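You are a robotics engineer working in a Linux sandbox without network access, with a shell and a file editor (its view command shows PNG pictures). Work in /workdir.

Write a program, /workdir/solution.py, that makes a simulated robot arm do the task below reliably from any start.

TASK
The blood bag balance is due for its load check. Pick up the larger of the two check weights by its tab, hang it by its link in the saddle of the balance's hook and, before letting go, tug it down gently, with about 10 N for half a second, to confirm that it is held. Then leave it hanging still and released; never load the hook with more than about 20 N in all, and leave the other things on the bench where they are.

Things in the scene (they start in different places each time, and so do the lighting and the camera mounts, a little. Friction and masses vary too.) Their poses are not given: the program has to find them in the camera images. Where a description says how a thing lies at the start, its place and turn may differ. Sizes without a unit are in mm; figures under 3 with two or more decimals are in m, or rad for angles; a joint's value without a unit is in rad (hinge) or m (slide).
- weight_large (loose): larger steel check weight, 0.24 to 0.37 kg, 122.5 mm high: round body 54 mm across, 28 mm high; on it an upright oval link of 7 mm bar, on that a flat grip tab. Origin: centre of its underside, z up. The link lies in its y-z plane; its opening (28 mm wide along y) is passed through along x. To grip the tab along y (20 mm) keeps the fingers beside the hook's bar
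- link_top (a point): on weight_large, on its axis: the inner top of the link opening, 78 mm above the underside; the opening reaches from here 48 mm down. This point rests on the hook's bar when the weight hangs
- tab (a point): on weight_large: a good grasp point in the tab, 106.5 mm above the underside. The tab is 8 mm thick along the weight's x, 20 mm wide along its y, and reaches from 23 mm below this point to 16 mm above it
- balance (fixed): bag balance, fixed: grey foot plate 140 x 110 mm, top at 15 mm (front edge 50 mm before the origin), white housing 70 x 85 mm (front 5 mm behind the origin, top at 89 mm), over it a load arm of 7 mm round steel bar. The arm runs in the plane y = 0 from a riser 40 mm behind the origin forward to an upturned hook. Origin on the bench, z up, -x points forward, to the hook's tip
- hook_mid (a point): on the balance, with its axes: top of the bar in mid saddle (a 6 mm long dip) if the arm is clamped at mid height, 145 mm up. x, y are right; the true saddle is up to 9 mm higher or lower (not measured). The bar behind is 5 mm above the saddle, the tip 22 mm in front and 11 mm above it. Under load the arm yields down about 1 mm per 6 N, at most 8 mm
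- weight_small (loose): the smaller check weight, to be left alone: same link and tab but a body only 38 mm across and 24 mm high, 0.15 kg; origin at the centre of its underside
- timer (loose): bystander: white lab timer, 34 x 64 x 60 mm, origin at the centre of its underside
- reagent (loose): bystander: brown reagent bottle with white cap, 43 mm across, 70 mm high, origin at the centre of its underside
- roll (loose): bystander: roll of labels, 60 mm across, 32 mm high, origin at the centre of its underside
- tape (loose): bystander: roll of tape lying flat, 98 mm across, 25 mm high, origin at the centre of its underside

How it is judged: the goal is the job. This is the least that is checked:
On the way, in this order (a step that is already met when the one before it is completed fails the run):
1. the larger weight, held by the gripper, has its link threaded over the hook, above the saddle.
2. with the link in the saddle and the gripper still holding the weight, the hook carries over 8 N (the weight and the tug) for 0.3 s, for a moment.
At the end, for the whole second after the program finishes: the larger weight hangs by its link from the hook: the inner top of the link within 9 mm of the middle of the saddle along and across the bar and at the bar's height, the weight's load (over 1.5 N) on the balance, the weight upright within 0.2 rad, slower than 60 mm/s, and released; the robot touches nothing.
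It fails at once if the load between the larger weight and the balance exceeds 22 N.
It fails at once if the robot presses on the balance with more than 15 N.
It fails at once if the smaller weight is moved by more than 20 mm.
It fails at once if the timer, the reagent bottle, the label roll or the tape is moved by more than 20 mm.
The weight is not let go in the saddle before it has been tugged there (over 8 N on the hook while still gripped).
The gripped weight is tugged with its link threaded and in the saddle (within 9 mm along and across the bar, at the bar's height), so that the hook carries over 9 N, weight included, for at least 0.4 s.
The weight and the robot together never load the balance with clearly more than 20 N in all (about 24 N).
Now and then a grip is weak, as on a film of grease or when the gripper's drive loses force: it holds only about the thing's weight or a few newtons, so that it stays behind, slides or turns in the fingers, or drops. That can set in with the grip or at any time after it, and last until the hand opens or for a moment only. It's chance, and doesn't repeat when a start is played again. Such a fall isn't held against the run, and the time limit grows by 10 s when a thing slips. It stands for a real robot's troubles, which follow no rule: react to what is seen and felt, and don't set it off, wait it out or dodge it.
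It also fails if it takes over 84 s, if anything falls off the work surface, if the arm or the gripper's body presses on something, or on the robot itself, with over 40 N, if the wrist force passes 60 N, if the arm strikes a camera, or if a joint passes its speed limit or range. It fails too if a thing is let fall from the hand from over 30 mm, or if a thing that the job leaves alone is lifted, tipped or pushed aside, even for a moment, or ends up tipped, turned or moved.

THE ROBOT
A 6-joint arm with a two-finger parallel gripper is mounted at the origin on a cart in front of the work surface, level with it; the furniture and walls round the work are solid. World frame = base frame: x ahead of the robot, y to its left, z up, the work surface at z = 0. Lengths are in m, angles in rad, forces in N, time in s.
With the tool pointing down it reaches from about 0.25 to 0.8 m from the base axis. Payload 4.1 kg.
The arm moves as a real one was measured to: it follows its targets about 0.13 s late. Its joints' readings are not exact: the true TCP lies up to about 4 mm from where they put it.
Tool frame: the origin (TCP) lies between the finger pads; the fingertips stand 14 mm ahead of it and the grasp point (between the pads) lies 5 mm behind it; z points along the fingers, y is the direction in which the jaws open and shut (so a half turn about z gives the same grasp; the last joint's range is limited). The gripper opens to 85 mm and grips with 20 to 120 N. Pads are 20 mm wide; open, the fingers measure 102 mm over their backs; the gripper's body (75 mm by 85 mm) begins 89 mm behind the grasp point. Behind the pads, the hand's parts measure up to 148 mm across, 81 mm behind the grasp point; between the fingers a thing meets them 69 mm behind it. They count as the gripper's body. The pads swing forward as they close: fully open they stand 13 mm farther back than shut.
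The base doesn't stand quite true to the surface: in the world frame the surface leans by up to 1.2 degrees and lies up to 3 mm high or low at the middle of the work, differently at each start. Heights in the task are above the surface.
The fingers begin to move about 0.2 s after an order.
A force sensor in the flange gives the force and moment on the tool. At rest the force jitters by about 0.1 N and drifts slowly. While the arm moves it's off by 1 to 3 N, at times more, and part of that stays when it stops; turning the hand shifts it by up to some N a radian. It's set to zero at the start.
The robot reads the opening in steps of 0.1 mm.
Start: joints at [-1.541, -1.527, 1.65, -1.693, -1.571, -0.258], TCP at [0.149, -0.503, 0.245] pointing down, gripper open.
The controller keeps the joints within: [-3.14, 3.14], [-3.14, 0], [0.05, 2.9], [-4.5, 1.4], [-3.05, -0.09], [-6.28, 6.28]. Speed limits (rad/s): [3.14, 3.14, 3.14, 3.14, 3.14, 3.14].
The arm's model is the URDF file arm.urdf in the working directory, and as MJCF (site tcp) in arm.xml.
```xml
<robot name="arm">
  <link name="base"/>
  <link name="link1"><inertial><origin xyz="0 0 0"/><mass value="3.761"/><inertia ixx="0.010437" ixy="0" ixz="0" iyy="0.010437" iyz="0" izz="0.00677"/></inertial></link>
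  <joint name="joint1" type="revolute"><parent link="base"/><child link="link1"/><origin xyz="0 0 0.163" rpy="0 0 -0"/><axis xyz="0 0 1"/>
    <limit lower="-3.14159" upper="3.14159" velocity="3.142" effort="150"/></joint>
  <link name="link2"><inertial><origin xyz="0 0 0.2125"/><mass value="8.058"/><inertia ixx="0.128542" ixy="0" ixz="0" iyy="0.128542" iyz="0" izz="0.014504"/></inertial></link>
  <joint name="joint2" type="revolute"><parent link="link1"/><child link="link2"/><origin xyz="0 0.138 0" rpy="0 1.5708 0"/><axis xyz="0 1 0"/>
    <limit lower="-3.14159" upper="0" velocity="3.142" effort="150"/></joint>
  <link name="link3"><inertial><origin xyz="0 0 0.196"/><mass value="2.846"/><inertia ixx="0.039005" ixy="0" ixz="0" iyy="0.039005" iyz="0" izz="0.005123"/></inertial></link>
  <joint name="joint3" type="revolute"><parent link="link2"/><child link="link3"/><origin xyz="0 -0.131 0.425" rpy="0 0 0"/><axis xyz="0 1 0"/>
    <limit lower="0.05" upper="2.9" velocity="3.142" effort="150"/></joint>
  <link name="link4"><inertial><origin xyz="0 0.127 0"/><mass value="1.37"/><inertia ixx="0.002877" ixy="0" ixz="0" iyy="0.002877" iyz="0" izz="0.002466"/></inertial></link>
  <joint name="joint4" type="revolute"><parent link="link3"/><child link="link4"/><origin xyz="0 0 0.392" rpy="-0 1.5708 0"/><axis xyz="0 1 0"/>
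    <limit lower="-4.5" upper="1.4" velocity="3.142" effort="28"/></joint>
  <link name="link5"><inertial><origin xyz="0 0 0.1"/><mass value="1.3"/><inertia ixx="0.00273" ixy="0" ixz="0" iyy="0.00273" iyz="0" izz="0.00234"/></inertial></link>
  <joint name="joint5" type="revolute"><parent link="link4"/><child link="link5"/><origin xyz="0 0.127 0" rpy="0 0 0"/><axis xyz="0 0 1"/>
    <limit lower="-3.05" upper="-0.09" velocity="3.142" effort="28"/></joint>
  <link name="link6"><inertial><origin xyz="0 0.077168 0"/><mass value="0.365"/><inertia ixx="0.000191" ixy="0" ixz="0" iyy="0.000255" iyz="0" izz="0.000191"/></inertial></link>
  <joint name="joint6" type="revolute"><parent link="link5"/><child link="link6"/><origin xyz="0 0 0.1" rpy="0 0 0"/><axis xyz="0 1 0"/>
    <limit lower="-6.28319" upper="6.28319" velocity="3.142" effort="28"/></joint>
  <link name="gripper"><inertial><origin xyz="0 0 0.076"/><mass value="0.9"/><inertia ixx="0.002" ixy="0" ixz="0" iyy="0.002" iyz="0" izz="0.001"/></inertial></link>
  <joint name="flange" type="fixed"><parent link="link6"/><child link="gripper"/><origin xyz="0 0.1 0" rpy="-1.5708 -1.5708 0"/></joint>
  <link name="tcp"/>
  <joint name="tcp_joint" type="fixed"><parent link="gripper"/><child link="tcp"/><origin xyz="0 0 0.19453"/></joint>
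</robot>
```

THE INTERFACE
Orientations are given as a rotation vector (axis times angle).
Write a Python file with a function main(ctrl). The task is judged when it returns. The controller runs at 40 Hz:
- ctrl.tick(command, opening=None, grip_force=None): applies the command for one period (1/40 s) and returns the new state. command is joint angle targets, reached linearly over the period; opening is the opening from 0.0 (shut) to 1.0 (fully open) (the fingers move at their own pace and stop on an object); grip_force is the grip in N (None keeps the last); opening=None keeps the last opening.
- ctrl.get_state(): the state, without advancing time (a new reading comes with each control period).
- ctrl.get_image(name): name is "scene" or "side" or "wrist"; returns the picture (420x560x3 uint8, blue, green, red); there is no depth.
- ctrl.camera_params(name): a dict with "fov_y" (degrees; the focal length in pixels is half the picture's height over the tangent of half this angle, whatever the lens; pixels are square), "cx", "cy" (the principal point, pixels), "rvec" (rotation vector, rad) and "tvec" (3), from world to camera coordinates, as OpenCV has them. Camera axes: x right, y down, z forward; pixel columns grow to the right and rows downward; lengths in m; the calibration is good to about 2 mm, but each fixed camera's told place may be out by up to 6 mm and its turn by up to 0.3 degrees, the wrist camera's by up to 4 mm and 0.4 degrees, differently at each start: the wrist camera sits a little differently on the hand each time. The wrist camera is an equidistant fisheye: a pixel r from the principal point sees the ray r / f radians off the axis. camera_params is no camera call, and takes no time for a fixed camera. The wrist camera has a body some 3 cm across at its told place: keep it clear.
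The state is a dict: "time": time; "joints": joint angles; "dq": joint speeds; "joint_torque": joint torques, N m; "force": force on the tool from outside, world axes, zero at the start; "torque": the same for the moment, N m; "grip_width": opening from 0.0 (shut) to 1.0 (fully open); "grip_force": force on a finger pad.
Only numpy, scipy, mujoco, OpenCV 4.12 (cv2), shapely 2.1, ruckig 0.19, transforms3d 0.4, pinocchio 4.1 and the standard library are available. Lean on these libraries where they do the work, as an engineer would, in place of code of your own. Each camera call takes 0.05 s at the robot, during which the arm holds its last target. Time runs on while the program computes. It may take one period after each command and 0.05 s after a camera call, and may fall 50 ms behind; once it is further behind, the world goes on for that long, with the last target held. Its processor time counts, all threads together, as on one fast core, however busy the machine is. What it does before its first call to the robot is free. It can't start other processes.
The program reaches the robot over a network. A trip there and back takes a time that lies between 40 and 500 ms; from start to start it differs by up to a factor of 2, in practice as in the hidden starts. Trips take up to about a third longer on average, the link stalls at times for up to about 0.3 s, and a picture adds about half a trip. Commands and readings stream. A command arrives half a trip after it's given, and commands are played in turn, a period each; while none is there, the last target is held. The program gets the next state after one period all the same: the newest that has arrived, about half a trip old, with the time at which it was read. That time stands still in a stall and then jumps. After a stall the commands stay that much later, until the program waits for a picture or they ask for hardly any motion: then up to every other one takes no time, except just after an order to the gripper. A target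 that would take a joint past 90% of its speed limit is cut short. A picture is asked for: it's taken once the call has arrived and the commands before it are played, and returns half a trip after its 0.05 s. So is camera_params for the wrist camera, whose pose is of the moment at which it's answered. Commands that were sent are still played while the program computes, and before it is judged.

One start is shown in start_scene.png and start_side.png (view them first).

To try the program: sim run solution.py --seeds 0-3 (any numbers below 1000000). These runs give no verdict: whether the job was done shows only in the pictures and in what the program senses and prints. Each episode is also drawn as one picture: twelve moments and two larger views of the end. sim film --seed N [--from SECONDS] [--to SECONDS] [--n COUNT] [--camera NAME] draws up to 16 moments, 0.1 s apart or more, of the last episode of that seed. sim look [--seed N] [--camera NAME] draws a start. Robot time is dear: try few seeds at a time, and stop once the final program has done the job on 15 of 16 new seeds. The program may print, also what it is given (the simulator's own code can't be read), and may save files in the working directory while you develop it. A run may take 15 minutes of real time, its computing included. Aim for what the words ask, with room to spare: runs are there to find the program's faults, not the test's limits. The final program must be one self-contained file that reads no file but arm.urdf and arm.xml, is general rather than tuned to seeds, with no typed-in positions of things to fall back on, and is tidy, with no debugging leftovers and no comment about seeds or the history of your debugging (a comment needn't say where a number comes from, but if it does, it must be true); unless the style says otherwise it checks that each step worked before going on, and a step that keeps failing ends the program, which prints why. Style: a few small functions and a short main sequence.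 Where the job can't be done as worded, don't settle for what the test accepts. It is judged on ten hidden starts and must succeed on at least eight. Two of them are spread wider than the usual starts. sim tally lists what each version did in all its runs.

View /workdir/start_scene.png

View /workdir/start_side.png

```bash
cd /workdir; ls -la; cat arm.xml; sim --help; sim run --help; sim look --help; sim film --help; nproc; python -V
```

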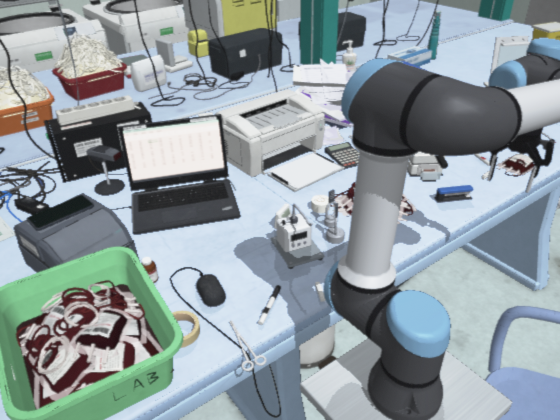

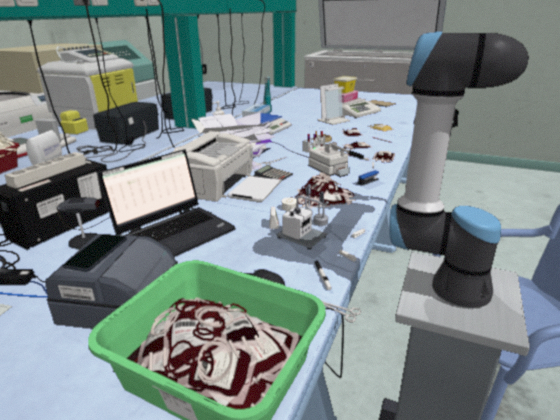

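```text
total 760
drwxr-xr-x  3 agent agent   4096 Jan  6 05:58 .
drwxr-xr-x 23 root  root    4096 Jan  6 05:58 ..
-rw-r--r--  1 agent agent   2854 Jan  1  1970 arm.urdf
-rw-r--r--  1 agent agent   1909 Jan  1  1970 arm.xml
drwxr-xr-x  2 agent agent   4096 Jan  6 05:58 pics
-rw-r--r--  1 agent agent 340611 Jan  1  1970 start_scene.png
-rw-r--r--  1 agent agent 409816 Jan  1  1970 start_side.png
<mujoco model="arm">
  <compiler angle="radian" eulerseq="XYZ"/>
  <worldbody>
    <body name="link1" pos="0 0 0.163" euler="0 0 -0">
      <joint name="joint1" axis="0 0 1" range="-3.14159 3.14159" armature="2.92"/>
      <inertial pos="0 0 0" mass="3.761" fullinertia="0.010437 0.010437 0.00677 0 0 0"/>
      <body name="link2" pos="0 0.138 0" euler="0 1.5708 0">
        <joint name="joint2" axis="0 1 0" range="-3.14159 0" armature="2.92"/>
        <inertial pos="0 0 0.2125" mass="8.058" fullinertia="0.128542 0.128542 0.014504 0 0 0"/>
        <body name="link3" pos="0 -0.131 0.425" euler="0 0 0">
          <joint name="joint3" axis="0 1 0" range="0.05 2.9" armature="2.59"/>
          <inertial pos="0 0 0.196" mass="2.846" fullinertia="0.039005 0.039005 0.005123 0 0 0"/>
          <body name="link4" pos="0 0 0.392" euler="-0 1.5708 0">
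            <joint name="joint4" axis="0 1 0" range="-4.5 1.4" armature="0.303"/>
            <inertial pos="0 0.127 0" mass="1.37" fullinertia="0.002877 0.002877 0.002466 0 0 0"/>
            <body name="link5" pos="0 0.127 0" euler="0 0 0">
              <joint name="joint5" axis="0 0 1" range="-3.05 -0.09" armature="0.298"/>
              <inertial pos="0 0 0.1" mass="1.3" fullinertia="0.00273 0.00273 0.00234 0 0 0"/>
              <body name="link6" pos="0 0 0.1" euler="0 0 0">
                <joint name="joint6" axis="0 1 0" range="-6.28319 6.28319" armature="0.292"/>
                <inertial pos="0 0.077168 0" mass="0.365" fullinertia="0.000191 0.000255 0.000191 0 0 0"/>
                <body name="gripper" pos="0 0.1 0" euler="-1.5708 -1.5708 0">
                  <inertial pos="0 0 0.076" mass="0.9" diaginertia="0.002 0.002 0.001"/>
                  <site name="tcp" pos="0 0 0.19453"/>
                </body>
              </body>
            </body>
          </body>
        </body>
      </body>
    </body>
  </worldbody>
</mujoco>usage: sim [-h] {run,look,film,tally} ...

positional arguments:
  {run,look,film,tally}

options:
  -h, --help            show this help message and exit
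usage: sim run [-h] [--seeds SEEDS] [--film] program

positional arguments:
  program

options:
  -h, --help     show this help message and exit
  --seeds SEEDS
  --film
usage: sim look [-h] [--seed SEED] [--camera CAMERA]

options:
  -h, --help       show this help message and exit
  --seed SEED
  --camera CAMERA
usage: sim film [-h] [--seed SEED] [--from START] [--to STOP] [--n N]
                [--camera CAMERA]

options:
  -h, --help       show this help message and exit
  --seed SEED
  --from START
  --to STOP
  --n N
  --camera CAMERA
4
Python 3.13.15
```

```bash
cd /workdir; for s in 1 2 3 4 5 6; do sim look --seed $s; done; sim look --seed 1 --camera wrist; ls pics
cat > p0.py <<'E'
import numpy as np, cv2
def main(ctrl):
    print(ctrl.get_state())
    for n in ['scene','side','wrist']:
        p=ctrl.camera_params(n); print(n,p)
        R=cv2.Rodrigues(np.array(p['rvec'],float))[0]; print(-R.T@np.array(p['tvec']), R)
        print(ctrl.get_state()['time'])
E
sim run p0.py --seeds 1
```

```text
picture: /workdir/pics/look_1.png
picture: /workdir/pics/look_2.png
picture: /workdir/pics/look_3.png
picture: /workdir/pics/look_4.png
picture: /workdir/pics/look_5.png
picture: /workdir/pics/look_6.png
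picture: /workdir/pics/look_7.png
look_1.png
look_2.png
look_3.png
look_4.png
look_5.png
look_6.png
look_7.png
seed 1: ran (1.45 s)
  peaks (forces smoothed over 0.04 s; joint_speed as a share of its limit): {'wrist_N': 0.02, 'joint_speed': 0.0}
  printed:
    {'time': 0.0, 'joints': array([-1.5411  , -1.527096,  1.649604, -1.6932  , -1.5708  , -0.258096]), 'dq': array([-0.00014154,  0.0003835 , -0.00102894, -0.00031929,  0.00174939,
            0.00066292]), 'joint_torque': array([ 4.47310528e-01, -2.50317773e+01, -2.29364528e+01, -2.51997194e+00,
            3.48676439e-02,  1.09303309e-02]), 'force': array([0., 0., 0.]), 'torque': array([0.013449  , 0.00896548, 0.00506773]), 'grip_force': 0.0, 'grip_width': 0.9993208430913348}
    scene {'fov_y': 46.21462528393666, 'cx': 278.83971479533767, 'cy': 212.36495177187132, 'rvec': array([ 1.1484144 , -2.19473506,  1.12738024]), 'tvec': array([0.28066311, 0.37823734, 1.00765479])}
    [-0.32537177  0.57546944  0.8945231 ] [[-0.57241735 -0.81994382  0.00552368]
     [-0.48206744  0.33107526 -0.81117209]
     [ 0.66328679 -0.46699176 -0.58478144]]
    0.0
    side {'fov_y': 54.83264298127928, 'cx': 276.7180637213326, 'cy': 207.19630415319725, 'rvec': array([ 0.48247227, -2.48457861,  1.52141409]), 'tvec': array([0.46795667, 0.22341799, 1.14047293])}
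    [0.1040899  1.02367947 0.71471894] [[-0.92936872 -0.36903872  0.00917646]
     [-0.1759325   0.42093234 -0.88986725]
     [ 0.3245328  -0.82862922 -0.45612725]]
    0.0
    wrist {'fov_y': 65.70646984690485, 'cx': 276.6806123992901, 'cy': 206.92226214002918, 'rvec': array([-0.44334234,  3.04376849,  0.40890326]), 'tvec': array([-0.02636395,  0.47136542,  0.56467008])}
    [ 0.14706502 -0.58609738  0.42023142] [[-9.58440450e-01 -2.85292547e-01  2.56506994e-04]
     [-2.75109747e-01  9.24468654e-01  2.63955176e-01]
     [-7.55415771e-02  2.52914750e-01 -9.64534913e-01]]
    0.075
1 run
```

```bash
cd /workdir; python -c "
import cv2,numpy as np
for i in range(1,8): print(cv2.imread(f'pics/look_{i}.png').shape)
"; ls pics
```

View /workdir/pics/look_1.png

View /workdir/pics/look_7.png

```text
(420, 560, 3)
(420, 560, 3)
(420, 560, 3)
(420, 560, 3)
(420, 560, 3)
(420, 560, 3)
(420, 560, 3)
look_1.png
look_2.png
look_3.png
look_4.png
look_5.png
look_6.png
look_7.png
```

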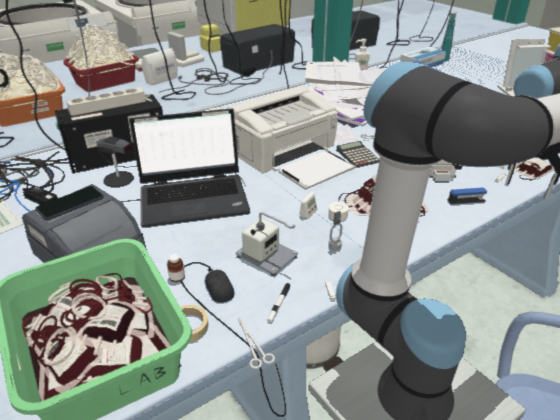

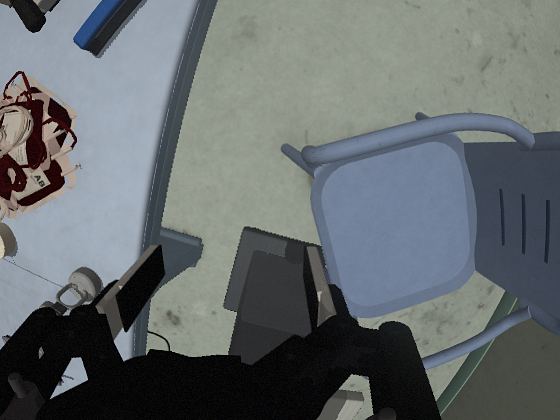

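```bash
cd /workdir; for s in 7 8 9 10 11 12; do sim look --seed $s; done >/dev/null; python -c "
import cv2,numpy as np
ims=[cv2.resize(cv2.imread(f'pics/look_{i}.png')[150:350,150:420],None,fx=2,fy=2,interpolation=cv2.INTER_CUBIC) for i in [1,2,3,4,5,6,8,9,10,11,12,13]]
cv2.imwrite('m.png',np.vstack([np.hstack(ims[i:i+3]) for i in (0,3,6,9)]))
"
```

View /workdir/m.png

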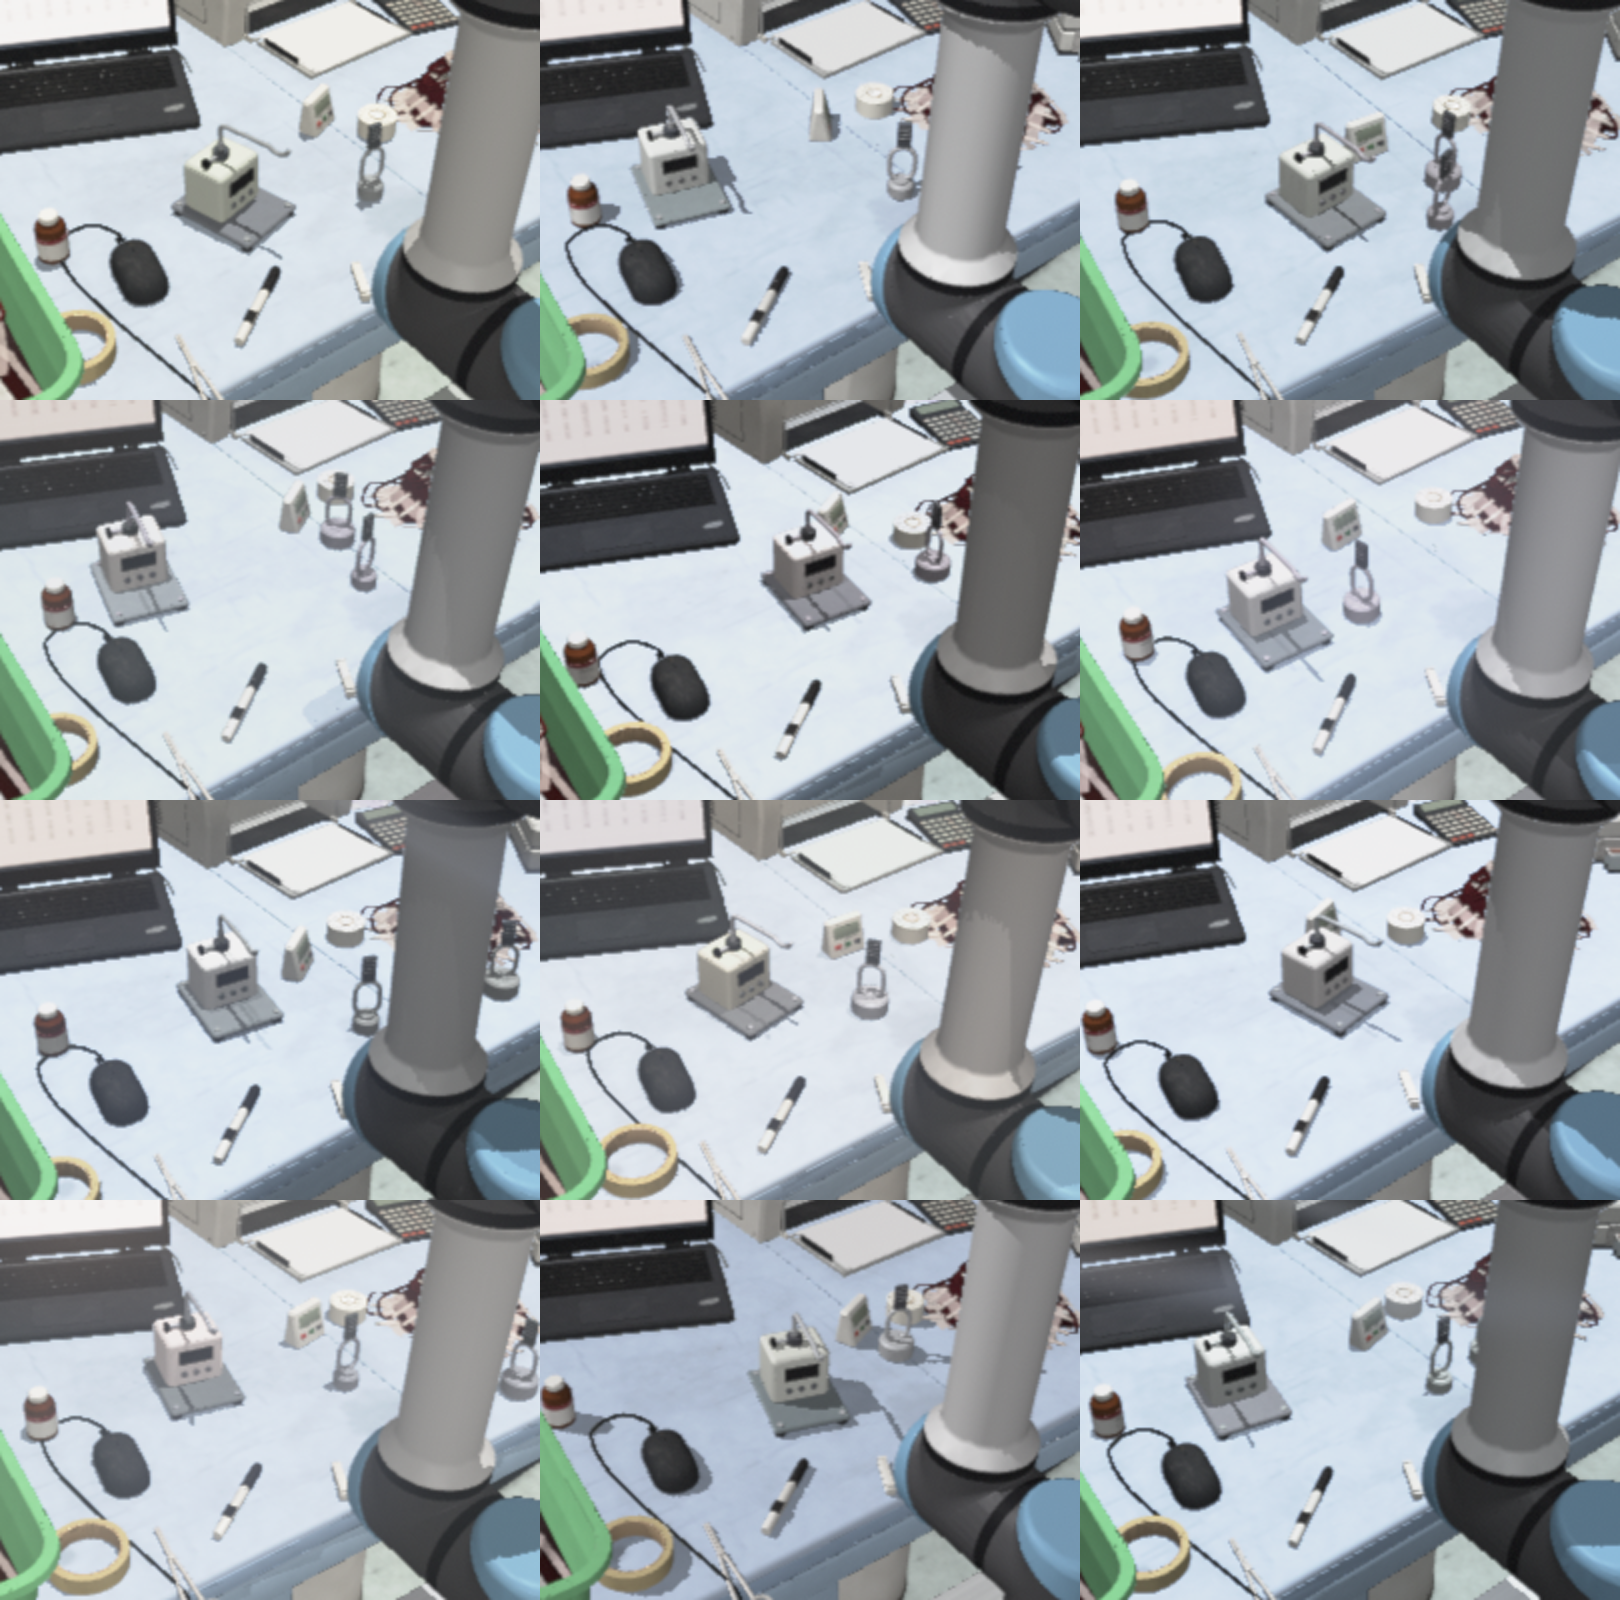

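```bash
cd /workdir; cat > t.py <<'E'
import numpy as np, cv2, mujoco
R=cv2.Rodrigues(np.array([ 1.1484144 , -2.19473506,  1.12738024]))[0]; t=np.array([0.28066311, 0.37823734, 1.00765479]); c=-R.T@t
f=210/np.tan(np.radians(46.2146/2))
for n,u,v in [('bal',267,255),('w',335,247),('timer',308,215),('roll',338,217),('reag',176,278),('wfar',405,240),('laptop',247,213),('tape',190,325),('cam',118,178),('printer',270,170)]:
    d=R.T@np.array([(u-278.8)/f,(v-212.4)/f,1]); print(n,c-d*c[2]/d[2])
m=mujoco.MjModel.from_xml_path('arm.xml'); d=mujoco.MjData(m)
d.qpos[:]=[-1.5411  , -1.527096,  1.649604, -1.6932  , -1.5708  , -0.258096]; mujoco.mj_kinematics(m,d)
Rt=d.site_xmat[0].reshape(3,3);p=d.site_xpos[0];print(p,Rt)
Rc=cv2.Rodrigues(np.array([-0.44334234,  3.04376849,  0.40890326]))[0]; cc=-Rc.T@np.array([-0.02636395,  0.47136542,  0.56467008])
print(Rt.T@(cc-p), Rt.T@Rc.T)
E
python t.py
```

```text
bal [0.54205975 0.00379987 0.        ]
w [ 0.46152448 -0.1741951   0.        ]
timer [ 6.26948499e-01 -2.05328768e-01 -1.11022302e-16]
roll [ 0.56647441 -0.27494831  0.        ]
reag [0.60077929 0.25120007 0.        ]
wfar [ 0.37088831 -0.36147081  0.        ]
laptop [ 0.74245763 -0.05576419  0.        ]
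tape [4.35690295e-01 2.93315458e-01 1.11022302e-16]
cam [1.16694011 0.20029837 0.        ]
printer [ 0.91663469 -0.2597465   0.        ]
[ 0.14901071 -0.503395    0.24514848] [[ 2.83839563e-01 -9.58871786e-01 -1.05095149e-05]
 [-9.58871780e-01 -2.83839562e-01  1.10472302e-04]
 [-1.08911790e-04 -2.12791327e-05 -9.99999994e-01]]
[ 0.07872965  0.02533616 -0.17509206] [[ 1.51562454e-03 -9.64562682e-01 -2.63849457e-01]
 [ 9.99998813e-01  1.38857830e-03  6.68001880e-04]
 [-2.77954054e-04 -2.63850156e-01  9.64563641e-01]]
```

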